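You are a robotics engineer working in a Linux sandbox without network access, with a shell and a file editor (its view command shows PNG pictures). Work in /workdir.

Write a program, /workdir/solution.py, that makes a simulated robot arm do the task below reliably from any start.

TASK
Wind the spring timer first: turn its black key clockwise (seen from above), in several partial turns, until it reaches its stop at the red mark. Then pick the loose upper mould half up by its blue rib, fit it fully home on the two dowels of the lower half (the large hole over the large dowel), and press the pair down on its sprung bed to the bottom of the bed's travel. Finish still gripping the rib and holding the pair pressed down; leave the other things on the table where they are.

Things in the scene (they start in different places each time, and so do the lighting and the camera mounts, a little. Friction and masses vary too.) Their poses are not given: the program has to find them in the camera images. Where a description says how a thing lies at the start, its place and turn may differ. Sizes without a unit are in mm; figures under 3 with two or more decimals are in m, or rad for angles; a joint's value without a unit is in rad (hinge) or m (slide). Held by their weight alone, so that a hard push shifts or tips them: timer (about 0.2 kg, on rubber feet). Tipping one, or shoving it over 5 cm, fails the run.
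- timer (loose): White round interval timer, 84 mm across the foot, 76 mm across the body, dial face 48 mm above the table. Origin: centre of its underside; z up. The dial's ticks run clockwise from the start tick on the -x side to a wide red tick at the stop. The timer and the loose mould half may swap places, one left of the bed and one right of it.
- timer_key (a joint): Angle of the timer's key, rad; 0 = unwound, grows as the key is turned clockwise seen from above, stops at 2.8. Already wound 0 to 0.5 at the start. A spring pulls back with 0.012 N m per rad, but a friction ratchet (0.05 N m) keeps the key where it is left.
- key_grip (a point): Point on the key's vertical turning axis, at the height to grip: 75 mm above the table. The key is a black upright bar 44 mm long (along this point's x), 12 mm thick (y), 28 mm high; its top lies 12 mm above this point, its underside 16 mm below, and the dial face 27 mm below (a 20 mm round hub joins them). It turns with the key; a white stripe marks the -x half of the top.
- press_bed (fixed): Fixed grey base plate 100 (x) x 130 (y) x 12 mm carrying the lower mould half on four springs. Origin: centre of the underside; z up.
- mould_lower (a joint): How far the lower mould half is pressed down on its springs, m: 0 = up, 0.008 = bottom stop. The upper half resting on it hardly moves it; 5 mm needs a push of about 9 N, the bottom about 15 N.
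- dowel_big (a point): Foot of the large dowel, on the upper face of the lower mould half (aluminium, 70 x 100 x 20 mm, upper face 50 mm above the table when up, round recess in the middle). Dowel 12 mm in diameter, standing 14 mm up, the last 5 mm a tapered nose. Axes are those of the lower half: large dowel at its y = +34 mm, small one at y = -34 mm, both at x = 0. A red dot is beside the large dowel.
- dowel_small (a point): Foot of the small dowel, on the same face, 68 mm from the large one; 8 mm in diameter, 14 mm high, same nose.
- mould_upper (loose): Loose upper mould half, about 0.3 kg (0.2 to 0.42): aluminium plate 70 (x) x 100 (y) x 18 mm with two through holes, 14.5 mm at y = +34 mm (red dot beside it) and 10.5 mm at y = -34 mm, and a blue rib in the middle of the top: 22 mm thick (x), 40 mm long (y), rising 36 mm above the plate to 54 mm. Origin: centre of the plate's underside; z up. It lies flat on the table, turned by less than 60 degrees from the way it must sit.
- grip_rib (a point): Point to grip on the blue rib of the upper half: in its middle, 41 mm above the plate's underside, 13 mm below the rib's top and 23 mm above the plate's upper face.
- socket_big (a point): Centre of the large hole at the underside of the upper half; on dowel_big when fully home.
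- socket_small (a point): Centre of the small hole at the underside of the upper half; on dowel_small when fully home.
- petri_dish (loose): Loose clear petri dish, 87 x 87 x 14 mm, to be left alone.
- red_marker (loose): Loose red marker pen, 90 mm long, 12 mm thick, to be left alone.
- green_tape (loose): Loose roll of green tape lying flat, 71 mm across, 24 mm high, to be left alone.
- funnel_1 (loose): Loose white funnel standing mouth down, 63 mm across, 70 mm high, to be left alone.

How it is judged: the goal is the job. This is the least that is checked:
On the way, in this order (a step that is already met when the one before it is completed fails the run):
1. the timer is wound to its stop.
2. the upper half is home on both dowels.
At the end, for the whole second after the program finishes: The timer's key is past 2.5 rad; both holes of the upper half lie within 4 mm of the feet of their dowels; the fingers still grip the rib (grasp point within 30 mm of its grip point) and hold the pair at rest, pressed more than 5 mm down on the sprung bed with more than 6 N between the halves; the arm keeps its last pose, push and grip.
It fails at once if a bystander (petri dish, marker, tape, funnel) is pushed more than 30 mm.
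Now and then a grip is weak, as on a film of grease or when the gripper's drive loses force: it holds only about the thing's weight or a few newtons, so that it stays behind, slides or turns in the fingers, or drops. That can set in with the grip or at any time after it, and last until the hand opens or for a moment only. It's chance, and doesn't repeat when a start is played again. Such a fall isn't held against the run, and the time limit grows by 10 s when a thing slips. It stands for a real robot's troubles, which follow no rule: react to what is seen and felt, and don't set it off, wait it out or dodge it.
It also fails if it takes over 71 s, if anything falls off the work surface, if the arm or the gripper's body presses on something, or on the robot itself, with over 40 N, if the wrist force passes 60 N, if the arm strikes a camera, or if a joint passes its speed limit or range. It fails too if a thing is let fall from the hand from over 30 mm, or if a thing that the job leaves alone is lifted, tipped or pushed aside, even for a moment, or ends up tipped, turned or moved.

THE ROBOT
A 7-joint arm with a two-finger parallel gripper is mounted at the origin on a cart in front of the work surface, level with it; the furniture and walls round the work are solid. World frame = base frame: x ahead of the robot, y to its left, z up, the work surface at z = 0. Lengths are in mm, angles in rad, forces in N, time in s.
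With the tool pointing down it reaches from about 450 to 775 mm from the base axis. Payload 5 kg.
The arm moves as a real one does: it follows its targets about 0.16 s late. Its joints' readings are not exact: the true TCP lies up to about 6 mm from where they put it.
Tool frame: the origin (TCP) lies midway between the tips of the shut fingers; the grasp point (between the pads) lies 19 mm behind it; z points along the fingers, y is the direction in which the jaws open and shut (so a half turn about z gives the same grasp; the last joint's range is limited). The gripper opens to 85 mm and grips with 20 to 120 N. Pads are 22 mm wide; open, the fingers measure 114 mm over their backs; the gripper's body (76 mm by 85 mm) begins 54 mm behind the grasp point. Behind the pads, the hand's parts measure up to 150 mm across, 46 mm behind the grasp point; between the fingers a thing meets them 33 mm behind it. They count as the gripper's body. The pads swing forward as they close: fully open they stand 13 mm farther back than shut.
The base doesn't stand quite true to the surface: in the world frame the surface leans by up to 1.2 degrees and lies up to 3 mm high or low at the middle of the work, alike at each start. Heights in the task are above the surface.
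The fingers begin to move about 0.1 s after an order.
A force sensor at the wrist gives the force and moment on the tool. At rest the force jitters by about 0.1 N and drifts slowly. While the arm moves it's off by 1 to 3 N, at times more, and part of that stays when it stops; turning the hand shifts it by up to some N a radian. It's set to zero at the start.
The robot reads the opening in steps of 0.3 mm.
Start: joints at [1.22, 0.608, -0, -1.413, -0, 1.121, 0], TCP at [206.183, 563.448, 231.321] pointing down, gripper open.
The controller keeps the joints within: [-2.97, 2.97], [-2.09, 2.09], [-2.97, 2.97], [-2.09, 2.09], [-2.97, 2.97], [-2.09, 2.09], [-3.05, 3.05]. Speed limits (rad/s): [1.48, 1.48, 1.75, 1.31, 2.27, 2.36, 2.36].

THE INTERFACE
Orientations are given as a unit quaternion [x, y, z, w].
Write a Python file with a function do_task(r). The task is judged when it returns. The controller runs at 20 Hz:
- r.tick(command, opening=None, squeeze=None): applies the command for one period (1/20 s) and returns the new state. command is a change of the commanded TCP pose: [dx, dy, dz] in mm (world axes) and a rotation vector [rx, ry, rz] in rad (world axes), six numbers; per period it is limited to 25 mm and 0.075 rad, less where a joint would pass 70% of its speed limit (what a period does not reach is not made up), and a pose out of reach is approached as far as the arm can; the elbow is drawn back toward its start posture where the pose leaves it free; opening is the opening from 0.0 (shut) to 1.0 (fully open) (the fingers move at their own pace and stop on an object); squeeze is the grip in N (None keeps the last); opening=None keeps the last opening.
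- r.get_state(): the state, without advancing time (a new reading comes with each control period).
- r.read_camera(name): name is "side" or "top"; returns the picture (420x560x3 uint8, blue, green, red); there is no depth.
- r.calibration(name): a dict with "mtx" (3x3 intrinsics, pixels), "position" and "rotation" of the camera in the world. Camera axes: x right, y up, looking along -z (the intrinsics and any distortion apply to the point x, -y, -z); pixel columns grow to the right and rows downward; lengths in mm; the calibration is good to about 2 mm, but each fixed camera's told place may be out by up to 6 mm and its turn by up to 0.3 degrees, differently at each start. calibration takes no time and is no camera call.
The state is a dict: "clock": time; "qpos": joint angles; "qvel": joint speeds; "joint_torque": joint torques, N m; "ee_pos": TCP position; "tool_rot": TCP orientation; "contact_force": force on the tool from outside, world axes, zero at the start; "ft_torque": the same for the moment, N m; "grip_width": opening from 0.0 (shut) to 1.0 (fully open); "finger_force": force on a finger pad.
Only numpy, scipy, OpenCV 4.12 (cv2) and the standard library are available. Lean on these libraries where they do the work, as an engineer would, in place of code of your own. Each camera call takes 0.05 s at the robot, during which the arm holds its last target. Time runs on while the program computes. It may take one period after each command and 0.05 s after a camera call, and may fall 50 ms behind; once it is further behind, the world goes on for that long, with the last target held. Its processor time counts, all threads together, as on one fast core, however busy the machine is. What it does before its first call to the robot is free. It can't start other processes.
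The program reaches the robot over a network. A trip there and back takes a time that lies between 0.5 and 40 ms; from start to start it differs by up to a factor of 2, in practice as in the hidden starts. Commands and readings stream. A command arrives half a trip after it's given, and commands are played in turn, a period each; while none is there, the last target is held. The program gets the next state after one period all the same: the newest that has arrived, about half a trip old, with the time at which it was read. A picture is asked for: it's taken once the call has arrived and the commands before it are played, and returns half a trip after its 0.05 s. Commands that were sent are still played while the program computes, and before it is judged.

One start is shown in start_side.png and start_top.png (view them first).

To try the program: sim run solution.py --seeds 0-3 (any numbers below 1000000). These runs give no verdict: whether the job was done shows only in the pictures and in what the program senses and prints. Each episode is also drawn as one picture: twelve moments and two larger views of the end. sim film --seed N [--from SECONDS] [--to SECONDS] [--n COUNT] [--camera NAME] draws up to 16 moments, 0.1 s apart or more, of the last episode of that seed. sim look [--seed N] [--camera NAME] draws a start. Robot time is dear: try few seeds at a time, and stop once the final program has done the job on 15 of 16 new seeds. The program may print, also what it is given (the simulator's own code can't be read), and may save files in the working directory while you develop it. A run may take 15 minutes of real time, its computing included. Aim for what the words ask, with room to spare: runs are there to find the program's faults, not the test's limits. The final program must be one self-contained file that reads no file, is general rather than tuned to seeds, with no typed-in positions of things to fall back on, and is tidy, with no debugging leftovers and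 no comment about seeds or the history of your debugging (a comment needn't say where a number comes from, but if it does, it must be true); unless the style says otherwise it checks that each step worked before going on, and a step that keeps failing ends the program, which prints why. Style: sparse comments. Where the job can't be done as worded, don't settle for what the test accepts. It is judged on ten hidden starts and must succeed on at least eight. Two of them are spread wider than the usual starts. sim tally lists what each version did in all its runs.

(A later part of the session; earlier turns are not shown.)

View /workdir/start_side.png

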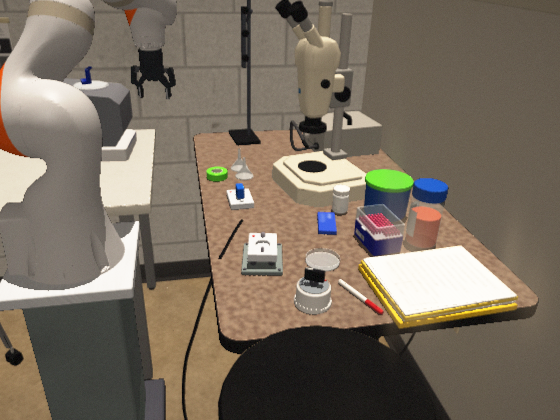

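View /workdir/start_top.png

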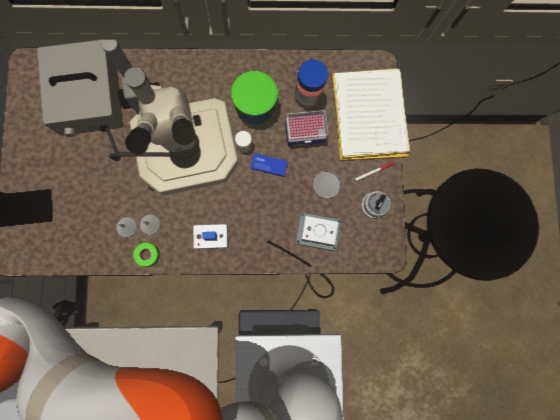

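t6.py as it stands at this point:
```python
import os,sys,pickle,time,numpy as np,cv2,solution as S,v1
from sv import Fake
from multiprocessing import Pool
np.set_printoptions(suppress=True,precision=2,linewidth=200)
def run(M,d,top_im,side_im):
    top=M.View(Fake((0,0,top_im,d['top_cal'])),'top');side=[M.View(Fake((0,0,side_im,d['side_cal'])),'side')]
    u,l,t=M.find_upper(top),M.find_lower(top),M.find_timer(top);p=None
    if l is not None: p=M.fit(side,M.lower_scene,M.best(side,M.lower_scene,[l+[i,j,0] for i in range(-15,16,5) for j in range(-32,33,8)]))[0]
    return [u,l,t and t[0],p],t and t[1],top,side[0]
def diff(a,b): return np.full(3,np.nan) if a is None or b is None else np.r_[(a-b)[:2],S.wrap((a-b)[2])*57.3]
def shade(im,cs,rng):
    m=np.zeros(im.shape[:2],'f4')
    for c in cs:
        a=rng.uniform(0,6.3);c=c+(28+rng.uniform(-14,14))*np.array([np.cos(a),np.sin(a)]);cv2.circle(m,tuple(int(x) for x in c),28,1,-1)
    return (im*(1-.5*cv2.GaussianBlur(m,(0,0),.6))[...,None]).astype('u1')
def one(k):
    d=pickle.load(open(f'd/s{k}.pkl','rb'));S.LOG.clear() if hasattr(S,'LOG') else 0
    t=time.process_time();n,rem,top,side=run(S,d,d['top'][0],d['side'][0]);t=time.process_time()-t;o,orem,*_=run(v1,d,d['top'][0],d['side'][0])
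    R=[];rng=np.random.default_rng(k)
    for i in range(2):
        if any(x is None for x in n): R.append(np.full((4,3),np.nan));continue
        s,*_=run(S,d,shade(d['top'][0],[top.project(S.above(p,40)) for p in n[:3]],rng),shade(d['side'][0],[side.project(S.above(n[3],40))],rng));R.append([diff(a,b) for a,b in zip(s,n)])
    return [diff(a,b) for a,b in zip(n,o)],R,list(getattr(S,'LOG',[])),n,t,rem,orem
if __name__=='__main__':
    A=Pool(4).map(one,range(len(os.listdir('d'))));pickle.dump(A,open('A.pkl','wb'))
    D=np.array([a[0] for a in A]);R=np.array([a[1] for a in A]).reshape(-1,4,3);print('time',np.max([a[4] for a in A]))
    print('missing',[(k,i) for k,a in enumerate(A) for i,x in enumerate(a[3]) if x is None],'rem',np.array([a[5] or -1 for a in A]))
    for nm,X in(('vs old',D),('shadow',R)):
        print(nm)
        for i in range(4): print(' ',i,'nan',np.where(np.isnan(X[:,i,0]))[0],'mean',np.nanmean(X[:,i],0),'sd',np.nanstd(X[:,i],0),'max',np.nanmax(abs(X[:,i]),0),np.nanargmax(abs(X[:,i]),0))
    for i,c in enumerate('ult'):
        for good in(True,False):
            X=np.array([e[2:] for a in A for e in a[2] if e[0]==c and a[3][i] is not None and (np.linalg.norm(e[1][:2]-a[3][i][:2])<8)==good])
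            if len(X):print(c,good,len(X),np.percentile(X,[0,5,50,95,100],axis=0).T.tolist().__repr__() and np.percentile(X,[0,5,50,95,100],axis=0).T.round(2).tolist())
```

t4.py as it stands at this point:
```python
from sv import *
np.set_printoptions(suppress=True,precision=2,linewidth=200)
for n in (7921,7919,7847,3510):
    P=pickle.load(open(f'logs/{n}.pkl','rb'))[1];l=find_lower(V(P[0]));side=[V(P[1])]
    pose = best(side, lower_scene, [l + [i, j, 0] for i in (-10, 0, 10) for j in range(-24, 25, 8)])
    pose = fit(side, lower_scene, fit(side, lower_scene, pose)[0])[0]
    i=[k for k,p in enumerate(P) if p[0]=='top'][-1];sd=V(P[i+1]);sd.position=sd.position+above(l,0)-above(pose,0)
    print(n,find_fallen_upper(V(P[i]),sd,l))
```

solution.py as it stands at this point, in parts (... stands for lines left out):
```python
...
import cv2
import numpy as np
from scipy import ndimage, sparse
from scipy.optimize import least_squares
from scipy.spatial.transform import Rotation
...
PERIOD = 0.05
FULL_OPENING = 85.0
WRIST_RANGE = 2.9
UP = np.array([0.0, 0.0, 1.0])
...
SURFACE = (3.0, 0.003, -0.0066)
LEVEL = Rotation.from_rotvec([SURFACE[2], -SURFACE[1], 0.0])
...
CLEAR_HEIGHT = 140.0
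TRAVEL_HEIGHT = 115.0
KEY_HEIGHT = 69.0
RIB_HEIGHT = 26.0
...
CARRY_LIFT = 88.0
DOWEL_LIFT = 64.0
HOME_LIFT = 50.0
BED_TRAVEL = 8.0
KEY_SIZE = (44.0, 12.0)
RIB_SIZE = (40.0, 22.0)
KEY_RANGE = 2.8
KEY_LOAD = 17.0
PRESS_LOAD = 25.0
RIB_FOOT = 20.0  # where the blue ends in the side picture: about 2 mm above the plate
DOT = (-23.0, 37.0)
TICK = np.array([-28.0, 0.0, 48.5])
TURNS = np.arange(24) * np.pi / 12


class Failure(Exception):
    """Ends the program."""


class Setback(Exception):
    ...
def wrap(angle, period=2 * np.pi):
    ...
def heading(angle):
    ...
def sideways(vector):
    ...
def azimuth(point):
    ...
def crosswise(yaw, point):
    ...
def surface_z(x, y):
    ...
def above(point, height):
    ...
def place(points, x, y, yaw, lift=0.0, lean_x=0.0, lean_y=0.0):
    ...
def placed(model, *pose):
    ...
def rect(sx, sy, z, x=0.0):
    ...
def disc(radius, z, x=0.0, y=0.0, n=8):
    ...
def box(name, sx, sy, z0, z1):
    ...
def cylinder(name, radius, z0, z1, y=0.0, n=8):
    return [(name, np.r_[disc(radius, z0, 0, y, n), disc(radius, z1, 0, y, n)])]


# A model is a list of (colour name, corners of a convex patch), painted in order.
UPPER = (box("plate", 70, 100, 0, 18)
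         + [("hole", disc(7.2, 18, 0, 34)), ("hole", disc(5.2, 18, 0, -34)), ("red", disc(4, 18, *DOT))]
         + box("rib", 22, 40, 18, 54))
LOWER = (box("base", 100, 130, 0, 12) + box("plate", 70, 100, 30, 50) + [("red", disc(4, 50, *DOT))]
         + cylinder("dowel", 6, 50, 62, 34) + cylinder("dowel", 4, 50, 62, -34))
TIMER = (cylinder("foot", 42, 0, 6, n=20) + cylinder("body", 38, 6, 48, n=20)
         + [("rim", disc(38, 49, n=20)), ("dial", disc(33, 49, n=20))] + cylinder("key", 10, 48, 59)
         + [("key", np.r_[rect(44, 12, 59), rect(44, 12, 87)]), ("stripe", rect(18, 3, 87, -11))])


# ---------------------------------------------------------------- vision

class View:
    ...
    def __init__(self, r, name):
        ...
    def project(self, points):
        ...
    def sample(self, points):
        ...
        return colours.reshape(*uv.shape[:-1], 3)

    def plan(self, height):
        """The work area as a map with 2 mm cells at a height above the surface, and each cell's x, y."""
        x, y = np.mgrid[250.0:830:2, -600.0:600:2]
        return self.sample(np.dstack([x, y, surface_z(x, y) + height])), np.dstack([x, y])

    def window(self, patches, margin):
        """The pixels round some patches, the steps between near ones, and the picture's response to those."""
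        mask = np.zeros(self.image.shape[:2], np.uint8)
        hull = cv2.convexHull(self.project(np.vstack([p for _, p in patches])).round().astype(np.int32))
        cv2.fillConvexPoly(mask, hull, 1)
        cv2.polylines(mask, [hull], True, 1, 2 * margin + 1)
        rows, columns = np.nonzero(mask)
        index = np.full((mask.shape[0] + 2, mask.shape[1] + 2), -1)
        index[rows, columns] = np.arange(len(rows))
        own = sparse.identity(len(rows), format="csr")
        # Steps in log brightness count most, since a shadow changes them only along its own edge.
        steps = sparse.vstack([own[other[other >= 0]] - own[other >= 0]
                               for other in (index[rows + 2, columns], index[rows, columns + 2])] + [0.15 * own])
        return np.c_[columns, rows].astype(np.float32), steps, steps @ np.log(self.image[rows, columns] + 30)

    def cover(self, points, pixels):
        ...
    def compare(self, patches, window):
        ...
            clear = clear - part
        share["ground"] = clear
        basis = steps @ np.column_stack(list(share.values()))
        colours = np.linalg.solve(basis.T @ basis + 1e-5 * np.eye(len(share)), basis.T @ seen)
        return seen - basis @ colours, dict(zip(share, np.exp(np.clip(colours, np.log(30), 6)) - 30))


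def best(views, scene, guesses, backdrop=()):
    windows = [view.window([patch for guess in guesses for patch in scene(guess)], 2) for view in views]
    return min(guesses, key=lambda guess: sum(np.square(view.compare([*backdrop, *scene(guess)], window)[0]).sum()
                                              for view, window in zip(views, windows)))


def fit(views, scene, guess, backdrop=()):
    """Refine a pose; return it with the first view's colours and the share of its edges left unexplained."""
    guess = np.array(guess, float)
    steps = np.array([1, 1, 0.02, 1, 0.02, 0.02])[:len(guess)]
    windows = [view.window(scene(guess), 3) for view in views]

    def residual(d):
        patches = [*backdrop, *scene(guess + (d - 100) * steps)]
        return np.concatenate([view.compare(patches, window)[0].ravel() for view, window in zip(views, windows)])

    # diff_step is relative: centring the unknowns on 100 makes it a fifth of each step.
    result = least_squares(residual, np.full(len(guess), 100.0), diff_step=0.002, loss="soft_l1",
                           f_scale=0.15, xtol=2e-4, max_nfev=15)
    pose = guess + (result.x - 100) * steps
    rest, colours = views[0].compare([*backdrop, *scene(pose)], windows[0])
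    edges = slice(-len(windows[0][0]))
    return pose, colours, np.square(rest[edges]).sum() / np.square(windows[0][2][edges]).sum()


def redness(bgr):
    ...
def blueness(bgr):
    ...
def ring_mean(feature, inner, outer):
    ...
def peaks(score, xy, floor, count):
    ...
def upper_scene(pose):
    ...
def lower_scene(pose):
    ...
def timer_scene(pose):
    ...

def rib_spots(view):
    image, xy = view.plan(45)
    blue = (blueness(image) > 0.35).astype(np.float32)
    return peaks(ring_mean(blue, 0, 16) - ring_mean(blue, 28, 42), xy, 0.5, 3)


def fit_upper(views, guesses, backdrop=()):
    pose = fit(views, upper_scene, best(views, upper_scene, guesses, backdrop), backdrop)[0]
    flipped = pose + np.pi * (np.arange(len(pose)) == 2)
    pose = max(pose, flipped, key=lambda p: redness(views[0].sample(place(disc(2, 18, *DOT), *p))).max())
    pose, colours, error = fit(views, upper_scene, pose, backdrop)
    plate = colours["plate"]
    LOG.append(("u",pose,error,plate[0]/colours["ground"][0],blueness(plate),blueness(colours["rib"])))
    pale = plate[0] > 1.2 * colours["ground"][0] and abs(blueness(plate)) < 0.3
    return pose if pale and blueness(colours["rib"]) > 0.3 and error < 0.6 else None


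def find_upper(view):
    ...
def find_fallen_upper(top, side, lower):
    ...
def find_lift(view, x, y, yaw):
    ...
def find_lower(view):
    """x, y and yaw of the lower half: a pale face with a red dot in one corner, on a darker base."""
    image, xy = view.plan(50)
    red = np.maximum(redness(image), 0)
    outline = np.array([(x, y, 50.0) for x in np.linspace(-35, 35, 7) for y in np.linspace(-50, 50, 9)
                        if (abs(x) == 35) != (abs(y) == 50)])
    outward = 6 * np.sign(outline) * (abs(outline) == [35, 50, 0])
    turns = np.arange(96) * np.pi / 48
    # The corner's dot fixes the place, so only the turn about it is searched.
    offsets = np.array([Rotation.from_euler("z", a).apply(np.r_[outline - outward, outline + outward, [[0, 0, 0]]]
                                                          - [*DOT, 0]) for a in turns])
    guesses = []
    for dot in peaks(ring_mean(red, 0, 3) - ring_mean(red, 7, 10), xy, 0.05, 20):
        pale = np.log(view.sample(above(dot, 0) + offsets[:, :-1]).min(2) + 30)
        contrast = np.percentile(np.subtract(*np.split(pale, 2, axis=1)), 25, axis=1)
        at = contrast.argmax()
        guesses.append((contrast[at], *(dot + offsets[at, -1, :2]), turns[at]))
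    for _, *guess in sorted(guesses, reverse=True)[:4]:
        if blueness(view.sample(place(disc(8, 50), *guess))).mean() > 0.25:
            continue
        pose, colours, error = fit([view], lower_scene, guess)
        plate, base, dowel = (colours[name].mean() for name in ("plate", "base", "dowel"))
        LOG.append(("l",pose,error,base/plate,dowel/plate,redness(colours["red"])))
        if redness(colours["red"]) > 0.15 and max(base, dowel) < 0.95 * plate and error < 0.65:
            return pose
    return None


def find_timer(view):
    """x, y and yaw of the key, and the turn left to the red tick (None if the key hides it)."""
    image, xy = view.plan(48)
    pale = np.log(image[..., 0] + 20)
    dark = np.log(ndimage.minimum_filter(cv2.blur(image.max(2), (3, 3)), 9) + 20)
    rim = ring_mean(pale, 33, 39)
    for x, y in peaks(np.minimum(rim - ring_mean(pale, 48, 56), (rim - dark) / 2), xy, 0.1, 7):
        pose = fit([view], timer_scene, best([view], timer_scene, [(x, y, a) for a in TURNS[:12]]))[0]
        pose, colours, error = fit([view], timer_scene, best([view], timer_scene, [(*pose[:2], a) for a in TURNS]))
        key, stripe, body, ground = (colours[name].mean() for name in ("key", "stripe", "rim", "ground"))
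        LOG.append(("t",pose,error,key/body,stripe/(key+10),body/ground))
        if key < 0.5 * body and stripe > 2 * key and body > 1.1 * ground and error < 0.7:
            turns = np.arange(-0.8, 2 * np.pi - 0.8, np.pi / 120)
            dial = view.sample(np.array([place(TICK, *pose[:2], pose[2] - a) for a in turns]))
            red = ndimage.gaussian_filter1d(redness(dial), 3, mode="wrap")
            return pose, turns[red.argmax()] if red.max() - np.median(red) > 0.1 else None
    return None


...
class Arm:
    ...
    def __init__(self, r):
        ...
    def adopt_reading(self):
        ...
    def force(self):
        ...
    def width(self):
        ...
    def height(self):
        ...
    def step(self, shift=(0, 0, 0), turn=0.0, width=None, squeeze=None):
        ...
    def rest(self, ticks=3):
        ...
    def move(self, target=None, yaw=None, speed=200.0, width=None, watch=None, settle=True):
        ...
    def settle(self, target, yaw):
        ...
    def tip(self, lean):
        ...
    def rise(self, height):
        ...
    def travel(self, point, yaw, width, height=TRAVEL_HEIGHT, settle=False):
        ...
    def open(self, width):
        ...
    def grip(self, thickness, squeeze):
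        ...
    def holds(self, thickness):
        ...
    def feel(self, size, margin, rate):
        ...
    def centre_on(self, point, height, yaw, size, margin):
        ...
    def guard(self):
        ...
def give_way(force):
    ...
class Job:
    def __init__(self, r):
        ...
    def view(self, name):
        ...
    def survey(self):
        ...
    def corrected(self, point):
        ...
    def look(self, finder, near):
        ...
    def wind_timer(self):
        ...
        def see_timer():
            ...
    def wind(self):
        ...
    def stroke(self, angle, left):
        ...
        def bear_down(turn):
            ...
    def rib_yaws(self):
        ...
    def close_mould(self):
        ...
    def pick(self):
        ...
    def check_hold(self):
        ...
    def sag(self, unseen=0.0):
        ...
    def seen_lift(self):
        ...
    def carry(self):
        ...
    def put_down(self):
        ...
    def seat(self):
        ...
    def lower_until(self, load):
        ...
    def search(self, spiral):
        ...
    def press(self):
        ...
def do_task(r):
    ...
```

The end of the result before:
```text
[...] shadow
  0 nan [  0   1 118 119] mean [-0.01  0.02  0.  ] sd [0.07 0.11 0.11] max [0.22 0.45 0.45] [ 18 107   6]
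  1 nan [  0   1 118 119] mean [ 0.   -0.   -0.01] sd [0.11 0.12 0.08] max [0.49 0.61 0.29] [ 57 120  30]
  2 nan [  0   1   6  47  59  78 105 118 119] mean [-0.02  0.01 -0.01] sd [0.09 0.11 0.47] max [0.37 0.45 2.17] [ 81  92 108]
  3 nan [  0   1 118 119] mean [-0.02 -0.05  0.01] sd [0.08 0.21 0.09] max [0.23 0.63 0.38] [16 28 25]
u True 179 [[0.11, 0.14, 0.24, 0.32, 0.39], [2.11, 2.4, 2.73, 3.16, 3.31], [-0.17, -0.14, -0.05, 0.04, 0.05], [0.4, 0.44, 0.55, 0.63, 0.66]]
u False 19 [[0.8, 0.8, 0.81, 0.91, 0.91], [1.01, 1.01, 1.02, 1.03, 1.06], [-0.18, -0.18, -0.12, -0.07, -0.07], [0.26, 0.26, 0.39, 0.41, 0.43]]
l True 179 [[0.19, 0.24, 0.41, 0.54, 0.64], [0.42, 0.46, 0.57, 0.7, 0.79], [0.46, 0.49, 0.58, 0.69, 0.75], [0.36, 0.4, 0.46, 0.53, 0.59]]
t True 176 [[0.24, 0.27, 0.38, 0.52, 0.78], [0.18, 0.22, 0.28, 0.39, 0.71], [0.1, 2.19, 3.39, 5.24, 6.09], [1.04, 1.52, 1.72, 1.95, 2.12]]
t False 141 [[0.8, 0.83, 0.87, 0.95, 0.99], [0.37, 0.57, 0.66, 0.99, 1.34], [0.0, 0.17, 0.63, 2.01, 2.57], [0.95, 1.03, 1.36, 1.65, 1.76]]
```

```bash
cd /workdir; python3 - <<'E'
import pickle,numpy as np
np.set_printoptions(suppress=True,precision=2,linewidth=200)
A=pickle.load(open('A.pkl','rb'))
for k in (0,59,3,23,39,52):
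    print(k,A[k][3][2])
    for e in A[k][2]:
        if e[0]=='t' and 380<e[1][0]<600 and abs(e[1][1])<320 and (e[2]<.8 or k in(0,59)):print('   ',e[1],np.array(e[2:]))
E
```

```text
0 None
    [ 470.89 -246.74   -0.08] [0.68 0.49 0.12 1.32]
    [468.51 192.91   2.06] [0.82 0.65 0.66 1.68]
59 None
    [ 435.74 -299.87    0.05] [0.67 0.58 0.04 1.3 ]
    [548.62 100.16   3.18] [0.83 0.72 1.07 1.55]
3 [ 409.45 -262.37    5.37]
    [ 409.45 -262.37    5.37] [0.3  0.27 4.04 1.67]
    [ 409.53 -256.36    5.2 ] [0.76 0.68 0.1  1.09]
    [ 409.43 -262.31    5.38] [0.37 0.27 4.28 1.68]
23 [ 494.43 -233.09    0.62]
    [ 494.43 -233.09    0.62] [0.34 0.23 4.16 1.8 ]
    [ 494.32 -233.1     0.62] [0.38 0.24 4.19 1.94]
    [ 492.84 -229.03    0.32] [0.68 0.45 0.18 1.39]
39 [449.87 252.28   5.76]
    [449.87 252.28   5.76] [0.31 0.34 3.26 1.55]
    [449.71 251.43   6.07] [0.61 0.48 0.63 1.6 ]
    [449.84 252.29   5.76] [0.44 0.3  2.69 1.48]
52 [461.01 288.74   5.81]
    [461.01 288.74   5.81] [0.33 0.27 4.69 1.62]
    [461.02 288.81   5.81] [0.34 0.26 4.7  1.72]
```

```bash
cd /workdir; python3 - <<'E'
s=open('solution.py').read()
a="        pose = fit([view], timer_scene, best([view], timer_scene, [(x, y, a) for a in TURNS[:12]]))[0]\n"
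assert a in s
s=s.replace(a,'''        pose = best([view], timer_scene, [(x, y, a) for a in TURNS[::2]])
        pose = best([view], timer_scene, [(x + i, y + j, pose[2]) for i in (-4, 0, 4) for j in range(-8, 9, 4)])
        pose = fit([view], timer_scene, best([view], timer_scene, [(*pose[:2], a) for a in TURNS]))[0]
''')
s=s.replace("max(base, dowel) < 0.95 * plate and error < 0.65","max(base, dowel) < 0.9 * plate and error < 0.72").replace("error < 0.6 else","error < 0.65 else")
open('solution.py','w').write(s)
E
export OMP_NUM_THREADS=1; python3 t6.py; sed -i 's/for i in (-10, 0, 10) for j in range(-24, 25, 8)/for i in range(-15,16,5) for j in range(-32,33,8)/' t4.py; python3 t4.py
cat > t7.py <<'E'
from t6 import *
import glob
def two(k):
    d=pickle.load(open(f'd/s{k}.pkl','rb'));out=[]
    for M in (S,v1):
        top=M.View(Fake((0,0,d['top'][0],d['top_cal'])),'top');side=[M.View(Fake((0,0,d['side'][0],d['side_cal'])),'side')]
        u,l=M.find_upper(top),M.find_lower(top)
        if l is None: out.append([np.nan]*7);continue
        p=M.fit(side,M.lower_scene,M.best(side,M.lower_scene,[l+[i,j,0] for i in range(-15,16,5) for j in range(-32,33,8)]))[0]
        side[0].position=side[0].position+S.above(l,0)-S.above(p,0)
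        q=M.fit(side,M.upper_scene,u)[0];f=M.find_fallen_upper(top,side[0],l)
        out.append([*diff(q,u),diff(p,l)[2],*(diff(f,u) if f is not None and len(f)==3 else [np.nan]*3)])
        if f is None or len(f)>3: print(k,M.__name__,f,u)
    return out
X=np.array(Pool(4).map(two,range(61)));print(np.nanmedian(abs(X),0),np.nanmax(abs(X),0),sep='\n')
# wound-timer pictures
for f in glob.glob('logs/*.pkl'):
    P=[p for p in pickle.load(open(f,'rb'))[1] if p[0]=='top'];print(f,S.find_timer(S.View(Fake(P[1]),'top')))
E
python3 t7.py
```

```text
time 0.8578012599999996
missing [(16, 2)] rem [ 2.81  2.45  2.45  2.5   2.26  2.42  2.26  2.63  2.68  2.37  2.5   2.63  2.66  2.29  2.66  2.34 -1.    2.66  2.34  2.84  2.52  2.71  2.42  2.71  2.39  2.58  2.6   2.47  2.47  2.42  2.52  2.37  2.39
  2.66  2.68  2.76  2.6   2.55  2.52  2.68  2.66  2.79  2.29  2.68  2.68  2.45  2.52  2.45  2.73  2.66  2.58  2.47  2.52  2.42  2.42  2.39  2.32  2.45  2.63  2.79  2.34]
vs old
  0 nan [] mean [ 0.1  -0.04  0.04] sd [0.12 0.2  0.12] max [0.44 0.59 0.6 ] [41 28 46]
  1 nan [12 15] mean [-0.18  0.14  0.08] sd [0.37 0.52 0.16] max [1.39 1.56 0.95] [28 25 17]
  2 nan [16] mean [ 0.06 -0.22 -0.4 ] sd [0.25 0.32 1.22] max [0.9  1.24 4.58] [17 25 19]
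  3 nan [12 15] mean [-0.14 -0.26 -0.01] sd [0.26 0.57 0.32] max [1.49 2.58 1.28] [24 46 24]
shadow
  0 nan [32 33] mean [-0.01  0.01 -0.  ] sd [0.07 0.11 0.1 ] max [0.22 0.45 0.45] [ 18 107   6]
  1 nan [32 33] mean [ 0.    0.   -0.01] sd [0.11 0.12 0.08] max [0.49 0.61 0.29] [ 57 120  30]
  2 nan [ 32  33 105 119] mean [-0.01  0.01 -0.01] sd [0.1  0.11 0.48] max [0.37 0.45 2.12] [ 81  92 108]
  3 nan [32 33] mean [-0.02 -0.05  0.  ] sd [0.07 0.21 0.1 ] max [0.23 0.63 0.38] [16 28 25]
u True 181 [[0.11, 0.14, 0.24, 0.32, 0.39], [2.11, 2.4, 2.73, 3.22, 3.31], [-0.17, -0.14, -0.05, 0.04, 0.05], [0.4, 0.44, 0.55, 0.63, 0.66]]
u False 21 [[0.8, 0.8, 0.87, 0.91, 0.91], [1.01, 1.01, 1.02, 1.03, 1.06], [-0.18, -0.18, -0.12, -0.07, -0.07], [0.26, 0.26, 0.38, 0.41, 0.43]]
l True 181 [[0.19, 0.24, 0.41, 0.54, 0.64], [0.42, 0.46, 0.57, 0.7, 0.79], [0.46, 0.49, 0.58, 0.69, 0.75], [0.36, 0.4, 0.46, 0.53, 0.59]]
t True 179 [[0.24, 0.27, 0.38, 0.5, 0.72], [0.18, 0.22, 0.28, 0.37, 0.6], [0.21, 2.4, 3.4, 5.24, 6.09], [1.22, 1.53, 1.72, 1.95, 2.13]]
t False 123 [[0.6, 0.81, 0.85, 0.91, 0.97], [0.28, 0.56, 0.68, 0.88, 2.03], [0.1, 0.22, 1.07, 2.36, 2.71], [1.0, 1.14, 1.42, 1.68, 1.76]]
7921 [ 471.16 -127.24    0.42   50.39    0.02   -0.01]
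7919 None
7847 [ 422.81 -184.38    5.74]
3510 [449.18 231.3    1.69]
[[0.64 1.85 0.46 0.25 0.01 0.02 0.01]
 [0.68 1.6  0.45 0.28 0.01 0.01 0.  ]]
[[2.18 9.11 1.82 0.82 0.05 0.12 0.12]
 [2.63 9.19 2.38 2.05 0.04 0.11 0.07]]
logs/1193.pkl (array([ 472.13, -252.59,    3.6 ]), np.float64(0.011578102177364324))
logs/3888.pkl (array([ 533.17, -198.51,    2.89]), np.float64(-0.040781775382465635))
logs/5824.pkl None
logs/7847.pkl (array([526.61, 203.15,   2.46]), np.float64(0.011578102177364324))
logs/3510.pkl (array([ 408.93, -265.57,    2.74]), np.float64(0.011578102177364324))
logs/7919.pkl (array([441.85, 295.76,   3.87]), None)
logs/7921.pkl (array([505.83, 224.05,   2.95]), np.float64(-0.014601836602550655))
logs/2784.pkl (array([ 478.95, -132.49,    3.08]), np.float64(0.011578102177364324))
```

```bash
cd /workdir; python3 - <<'E'
from t6 import *
d=pickle.load(open('d/s16.pkl','rb'));P=[p for p in pickle.load(open('logs/5824.pkl','rb'))[1] if p[0]=='top']
for p in ((0,0,d['top'][0],d['top_cal']),P[1]):
    S.LOG.clear();S.find_timer(S.View(Fake(p),'top'));print(v1.find_timer(v1.View(Fake(p),'top')))
    for e in S.LOG:print('   ',e[1],np.array(e[2:]))
E
```

```text
(array([481.38, 136.3 ,  -0.08]), np.float64(2.8128315516282676))
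    [481.34 136.04   3.1 ] [0.29 0.34 0.31 1.7 ]
    [697.97 406.32   4.65] [0.83 0.77 2.7  1.68]
    [ 404.11 -196.9     3.94] [0.86 0.68 1.26 1.46]
    [ 404.54 -357.33    0.63] [0.85 0.74 0.07 1.09]
    [ 322.06 -299.68    3.93] [0.86 0.66 1.78 1.35]
    [ 337.28 -398.36   -0.01] [0.96 1.21 0.74 1.13]
    [ 380.99 -399.64    1.28] [0.95 0.48 0.74 1.09]
(array([ 491.07, -200.14,    3.46]), np.float64(0.011578102177364324))
    [ 489.42 -198.13    3.82] [0.62 0.38 0.14 1.32]
    [684.38 411.74   1.55] [0.85 0.64 0.36 1.52]
    [ 358.5  -437.74    3.89] [0.89 1.86 1.2  1.09]
    [ 338.28 -386.1     2.63] [0.95 1.3  0.78 1.28]
    [ 326.98 -291.43    0.8 ] [0.85 0.85 0.32 1.43]
    [724.5  151.87   0.52] [0.94 1.3  1.06 1.09]
    [ 420.01 -356.59    0.61] [0.91 0.81 1.69 1.48]
```

```bash
cd /workdir; python3 - <<'E'
s=open('solution.py').read()
def rep(a,b):
    global s
    assert a in s,a
    s=s.replace(a,b)
rep('("rim", disc(38','("white", disc(38');rep('("stripe", rect(18','("white", rect(18')
rep('key, stripe, body, ground = (colours[name].mean() for name in ("key", "stripe", "rim", "ground"))','key, white, ground = (colours[name].mean() for name in ("key", "white", "ground"))')
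rep("key/body,stripe/(key+10),body/ground","key/white,white/ground")
rep("key < 0.5 * body and stripe > 2 * key and body > 1.1 * ground and error < 0.7","key < 0.5 * white and white > 1.1 * ground and error < 0.65")
open('solution.py','w').write(s)
E
export OMP_NUM_THREADS=1; sed -i 's/for i in range(2):/for i in range(4):/' t6.py; python3 t6.py; python3 t7.py | tail -8
```

```text
time 0.5600492250000002
missing [] rem [2.81 2.45 2.45 2.5  2.26 2.42 2.26 2.63 2.68 2.37 2.5  2.6  2.66 2.29 2.66 2.34 2.81 2.66 2.34 2.84 2.52 2.71 2.42 2.71 2.39 2.58 2.58 2.47 2.47 2.42 2.52 2.37 2.39 2.66 2.68 2.73 2.6  2.55 2.52
 2.68 2.68 2.79 2.29 2.68 2.68 2.45 2.58 2.47 2.73 2.66 2.58 2.45 2.52 2.42 2.42 2.39 2.32 2.45 2.63 2.79 2.34]
vs old
  0 nan [] mean [ 0.1  -0.04  0.04] sd [0.12 0.2  0.12] max [0.44 0.59 0.6 ] [41 28 46]
  1 nan [12 15] mean [-0.18  0.14  0.08] sd [0.37 0.52 0.16] max [1.39 1.56 0.95] [28 25 17]
  2 nan [] mean [ 0.05 -0.21 -0.32] sd [0.25 0.33 1.14] max [0.91 1.25 4.41] [17 25 19]
  3 nan [12 15] mean [-0.14 -0.26 -0.01] sd [0.26 0.57 0.32] max [1.49 2.58 1.28] [24 46 24]
shadow
  0 nan [] mean [-0.01  0.01  0.01] sd [0.07 0.1  0.1 ] max [0.27 0.45 0.46] [119 213  62]
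  1 nan [] mean [-0.   -0.   -0.01] sd [0.1  0.12 0.09] max [0.49 0.61 0.44] [113 240 103]
  2 nan [  1  23 118 183 209 219 238] mean [ 0.   -0.   -0.85] sd [ 0.09  0.09 11.58] max [  0.41   0.41 178.52] [161 184 117]
  3 nan [] mean [-0.01 -0.03 -0.  ] sd [0.08 0.2  0.1 ] max [0.32 0.72 0.49] [243  87 115]
u True 305 [[0.11, 0.15, 0.25, 0.32, 0.39], [2.11, 2.39, 2.71, 3.19, 3.31], [-0.17, -0.14, -0.05, 0.04, 0.05], [0.38, 0.44, 0.55, 0.63, 0.66]]
u False 40 [[0.75, 0.8, 0.87, 0.91, 0.94], [0.94, 1.0, 1.02, 1.05, 1.11], [-0.18, -0.18, -0.12, -0.04, 0.08], [0.25, 0.26, 0.38, 0.46, 0.5]]
l True 305 [[0.19, 0.26, 0.42, 0.54, 0.64], [0.42, 0.46, 0.57, 0.71, 0.82], [0.45, 0.5, 0.58, 0.69, 0.8], [0.36, 0.4, 0.46, 0.53, 0.59]]
t True 300 [[0.26, 0.29, 0.4, 0.52, 0.79], [0.17, 0.21, 0.26, 0.37, 0.55], [1.07, 1.51, 1.71, 1.96, 2.13]]
t False 264 [[0.67, 0.83, 0.87, 0.93, 0.97], [0.35, 0.59, 0.69, 1.15, 1.8], [0.92, 1.13, 1.45, 1.7, 1.77]]
logs/1193.pkl (array([ 472.16, -252.59,    3.6 ]), np.float64(0.011578102177364324))
logs/3888.pkl (array([ 533.15, -198.48,    2.89]), np.float64(-0.040781775382465635))
logs/5824.pkl (array([ 491.24, -201.01,    3.46]), np.float64(-0.014601836602550655))
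logs/7847.pkl (array([526.62, 203.16,   2.46]), np.float64(0.011578102177364324))
logs/3510.pkl (array([ 408.86, -265.65,    2.73]), np.float64(-0.014601836602550655))
logs/7919.pkl (array([441.85, 295.77,   3.87]), None)
logs/7921.pkl (array([505.83, 224.05,   2.95]), np.float64(-0.014601836602550655))
logs/2784.pkl (array([ 478.95, -132.49,    3.08]), np.float64(0.011578102177364324))
```

```bash
cd /workdir; python3 - <<'E'
s=open('solution.py').read()
i=s.index("        pose = best([view], timer_scene, [(x, y, a)");j=s.index("        key, white")
s=s[:i]+'''        starts = [best([view], timer_scene, [(x + dx, y + dy, a) for a in TURNS[:12]])
                  for dx, dy in ((0, 0), (0, -4), (0, 4), (-3, 0))]
        pose = min((fit([view], timer_scene, start) for start in starts), key=lambda result: result[2])[0]
        pose = max(pose, pose + [0, 0, np.pi], key=lambda p: view.sample(place(rect(8, 1, 87, -11), *p)).mean())
        pose, colours, error = fit([view], timer_scene, pose)
'''+s[j:]
s=s.replace('("white", rect(18','("stripe", rect(18')
open('solution.py','w').write(s)
E
export OMP_NUM_THREADS=1; python3 t6.py; python3 t7.py | tail -8
```

```text
time 1.2991480179999968
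missing [(59, 2)] rem [-0.33  2.45  2.45  2.5   2.26  2.42  2.26  2.63  2.68  2.37  2.5   2.63  2.66  2.29  2.66  2.37  2.81  2.66  2.34  2.84  2.52  2.71  2.42  2.71  2.39  2.58  2.6   2.47  2.47  2.42  2.52  2.37  2.39
  2.66  2.68  2.73  2.58  2.55  2.52  2.68  2.68  2.79  2.29  2.68  2.68  2.45  2.52  2.5   2.73  2.66  2.58  2.45  2.52  2.42  2.42  2.39  2.32  2.45  2.68 -1.    2.34]
vs old
  0 nan [] mean [ 0.1  -0.04  0.04] sd [0.12 0.2  0.12] max [0.44 0.59 0.6 ] [41 28 46]
  1 nan [12 15] mean [-0.18  0.14  0.08] sd [0.37 0.52 0.16] max [1.39 1.56 0.95] [28 25 17]
  2 nan [59] mean [ 0.06 -0.22 -3.32] sd [ 0.25  0.34 23.01] max [  0.9    1.28 179.83] [17 25  0]
  3 nan [12 15] mean [-0.14 -0.26 -0.01] sd [0.26 0.57 0.32] max [1.49 2.58 1.28] [24 46 24]
shadow
  0 nan [236 237 238 239] mean [-0.01  0.01  0.01] sd [0.07 0.1  0.1 ] max [0.27 0.45 0.46] [119 213  62]
  1 nan [236 237 238 239] mean [-0.01 -0.01 -0.01] sd [0.1  0.12 0.09] max [0.49 0.61 0.44] [113 240 103]
  2 nan [  1  23  59  78 117 118 183 209 219 236 237 238 239] mean [0.   0.01 1.46] sd [ 0.09  0.11 23.31] max [  0.42   0.55 179.88] [161   2   0]
  3 nan [236 237 238 239] mean [-0.01 -0.04 -0.  ] sd [0.08 0.2  0.1 ] max [0.32 0.72 0.49] [243  87 115]
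u True 301 [[0.11, 0.15, 0.25, 0.32, 0.39], [2.11, 2.39, 2.71, 3.15, 3.31], [-0.17, -0.14, -0.05, 0.04, 0.05], [0.38, 0.44, 0.55, 0.63, 0.66]]
u False 36 [[0.75, 0.8, 0.87, 0.92, 0.94], [0.94, 1.0, 1.02, 1.05, 1.11], [-0.18, -0.18, -0.12, -0.04, 0.08], [0.25, 0.26, 0.38, 0.44, 0.48]]
l True 301 [[0.19, 0.26, 0.42, 0.54, 0.64], [0.42, 0.46, 0.57, 0.71, 0.82], [0.45, 0.5, 0.58, 0.69, 0.8], [0.36, 0.4, 0.46, 0.53, 0.59]]
t True 294 [[0.24, 0.28, 0.4, 0.52, 0.78], [0.16, 0.21, 0.28, 0.38, 0.71], [1.04, 1.51, 1.71, 1.95, 2.12]]
t False 265 [[0.75, 0.82, 0.87, 0.95, 0.97], [0.45, 0.55, 0.66, 1.21, 1.93], [0.92, 1.02, 1.35, 1.63, 1.77]]
logs/1193.pkl (array([ 472.12, -252.7 ,    3.64]), np.float64(0.037758040957279304))
logs/3888.pkl (array([ 533.19, -198.54,    2.9 ]), np.float64(-0.040781775382465635))
logs/5824.pkl (array([ 491.22, -201.  ,    3.46]), np.float64(-0.014601836602550655))
logs/7847.pkl (array([526.61, 203.15,   2.46]), np.float64(0.011578102177364324))
logs/3510.pkl None
logs/7919.pkl (array([441.82, 295.74,   3.87]), None)
logs/7921.pkl (array([505.83, 224.05,   2.95]), np.float64(-0.014601836602550655))
logs/2784.pkl (array([ 478.97, -132.52,    3.08]), np.float64(-0.014601836602550655))
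```

```bash
cd /workdir; python3 - <<'E'
s=open('solution.py').read()
def rep(a,b):
    global s
    assert a in s,a
    s=s.replace(a,b)
i=s.index("        starts = [best([view], timer_scene");j=s.index("        key, white")
s=s[:i]+'''        pose, colours, error = min((fit_timer(view, x, y, weight) for weight in (1.5, 0.4)), key=lambda f: f[2])
'''+s[j:]
rep("def find_timer(",'''def fit_timer(view, x, y, area_weight):
    """Close in by areas first: by edges alone the timer's rings would catch on one another."""
    guesses = [(x, y, a) for a in TURNS[:12]]
    for weight in (area_weight, AREA_WEIGHT):
        start = best([view], timer_scene, guesses, area_weight=weight)
        pose, colours, error = fit([view], timer_scene, start, area_weight=weight)
        guesses = [pose + [0, 0, a] for a in TURNS]
    return pose, colours, error


def find_timer(''')
rep('("stripe", rect(18','("white", rect(18')
rep("def window(self, patches, margin):","def window(self, patches, margin, area_weight):")
rep('''        steps = sparse.vstack([own[other[other >= 0]] - own[other >= 0]
                               for other in (index[rows + 2, columns], index[rows, columns + 2])] + [0.15 * own])
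''','''        neighbours = index[rows + 2, columns], index[rows, columns + 2]
        steps = sparse.vstack([own[other[other >= 0]] - own[other >= 0] for other in neighbours] + [area_weight * own])
''')
rep("        # Steps in log brightness count most, since a shadow changes them only along its own edge.\n","")
rep('"""The pixels round some patches, the steps between near ones, and the picture\'s response to those."""','"""The pixels round some patches, a filter for their edges and areas, and the filtered log picture."""')
rep("guesses, backdrop=()):\n    windows = [view.window([patch for guess in guesses for patch in scene(guess)], 2) for view in views]","guesses, backdrop=(), area_weight=AREA_WEIGHT):\n    patches = [patch for guess in guesses for patch in scene(guess)]\n    windows = [view.window(patches, 2, area_weight) for view in views]")
rep("def fit(views, scene, guess, backdrop=()):","def fit(views, scene, guess, backdrop=(), area_weight=AREA_WEIGHT):")
rep("view.window(scene(guess), 3)","view.window(scene(guess), 3, area_weight)")
rep("TURNS = np.arange(24)","AREA_WEIGHT = 0.15  # edges count most in a fit, since a shadow spoils only those it crosses\nTURNS = np.arange(24)")
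open('solution.py','w').write(s)
E
export OMP_NUM_THREADS=1; python3 t6.py; python3 t7.py | tail -8
```

```text
time 0.6438789999999996
missing [] rem [2.81 2.45 2.45 2.5  2.26 2.42 2.26 2.63 2.68 2.39 2.5  2.6  2.66 2.29 2.66 2.37 2.81 2.66 2.34 2.84 2.52 2.71 2.42 2.73 2.39 2.58 2.58 2.47 2.47 2.42 2.52 2.37 2.39 2.66 2.68 2.76 2.6  2.55 2.52
 2.68 2.68 2.79 2.29 2.68 2.68 2.45 2.52 2.47 2.73 2.66 2.58 2.45 2.52 2.42 2.45 2.39 2.32 2.45 2.63 2.81 2.34]
vs old
  0 nan [] mean [ 0.1  -0.04  0.04] sd [0.12 0.2  0.12] max [0.44 0.59 0.6 ] [41 28 46]
  1 nan [12 15] mean [-0.18  0.14  0.08] sd [0.37 0.52 0.16] max [1.39 1.56 0.95] [28 25 17]
  2 nan [] mean [ 0.06 -0.21 -0.27] sd [0.25 0.32 1.14] max [0.91 1.23 4.42] [17 25 19]
  3 nan [12 15] mean [-0.14 -0.26 -0.01] sd [0.26 0.57 0.32] max [1.49 2.58 1.28] [24 46 24]
shadow
  0 nan [] mean [-0.01  0.01  0.01] sd [0.07 0.1  0.1 ] max [0.27 0.45 0.46] [119 213  62]
  1 nan [] mean [-0.   -0.   -0.01] sd [0.1  0.12 0.09] max [0.49 0.61 0.44] [113 240 103]
  2 nan [  1  11  23  78  93  94 118 183 209 219 236 237 238] mean [-0.   -0.   -0.81] sd [ 0.1   0.1  11.78] max [  0.43   0.48 179.17] [161 117 117]
  3 nan [] mean [-0.01 -0.03 -0.  ] sd [0.08 0.2  0.1 ] max [0.32 0.72 0.49] [243  87 115]
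u True 305 [[0.11, 0.15, 0.25, 0.32, 0.39], [2.11, 2.39, 2.71, 3.19, 3.31], [-0.17, -0.14, -0.05, 0.04, 0.05], [0.38, 0.44, 0.55, 0.63, 0.66]]
u False 40 [[0.75, 0.8, 0.87, 0.91, 0.94], [0.94, 1.0, 1.02, 1.05, 1.11], [-0.18, -0.18, -0.12, -0.04, 0.08], [0.25, 0.26, 0.38, 0.46, 0.5]]
l True 305 [[0.19, 0.26, 0.42, 0.54, 0.64], [0.42, 0.46, 0.57, 0.71, 0.82], [0.45, 0.5, 0.58, 0.69, 0.8], [0.36, 0.4, 0.46, 0.53, 0.59]]
t True 298 [[0.25, 0.29, 0.4, 0.54, 0.83], [0.17, 0.21, 0.26, 0.38, 0.68], [1.07, 1.49, 1.71, 1.96, 2.13]]
t False 294 [[0.78, 0.83, 0.88, 0.95, 0.98], [0.47, 0.57, 0.68, 1.33, 1.72], [0.91, 1.11, 1.42, 1.67, 1.77]]
logs/1193.pkl (array([ 472.16, -252.6 ,    3.6 ]), np.float64(0.011578102177364324))
logs/3888.pkl (array([ 533.16, -198.48,    2.89]), np.float64(-0.040781775382465635))
logs/5824.pkl (array([ 491.23, -201.01,    3.46]), np.float64(-0.014601836602550655))
logs/7847.pkl (array([526.61, 203.16,   2.46]), np.float64(0.011578102177364324))
logs/3510.pkl (array([ 408.86, -265.65,    2.73]), np.float64(-0.014601836602550655))
logs/7919.pkl (array([441.84, 295.77,   3.87]), None)
logs/7921.pkl (array([505.83, 224.05,   2.95]), np.float64(-0.014601836602550655))
logs/2784.pkl (array([ 478.95, -132.49,    3.08]), np.float64(0.011578102177364324))
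```

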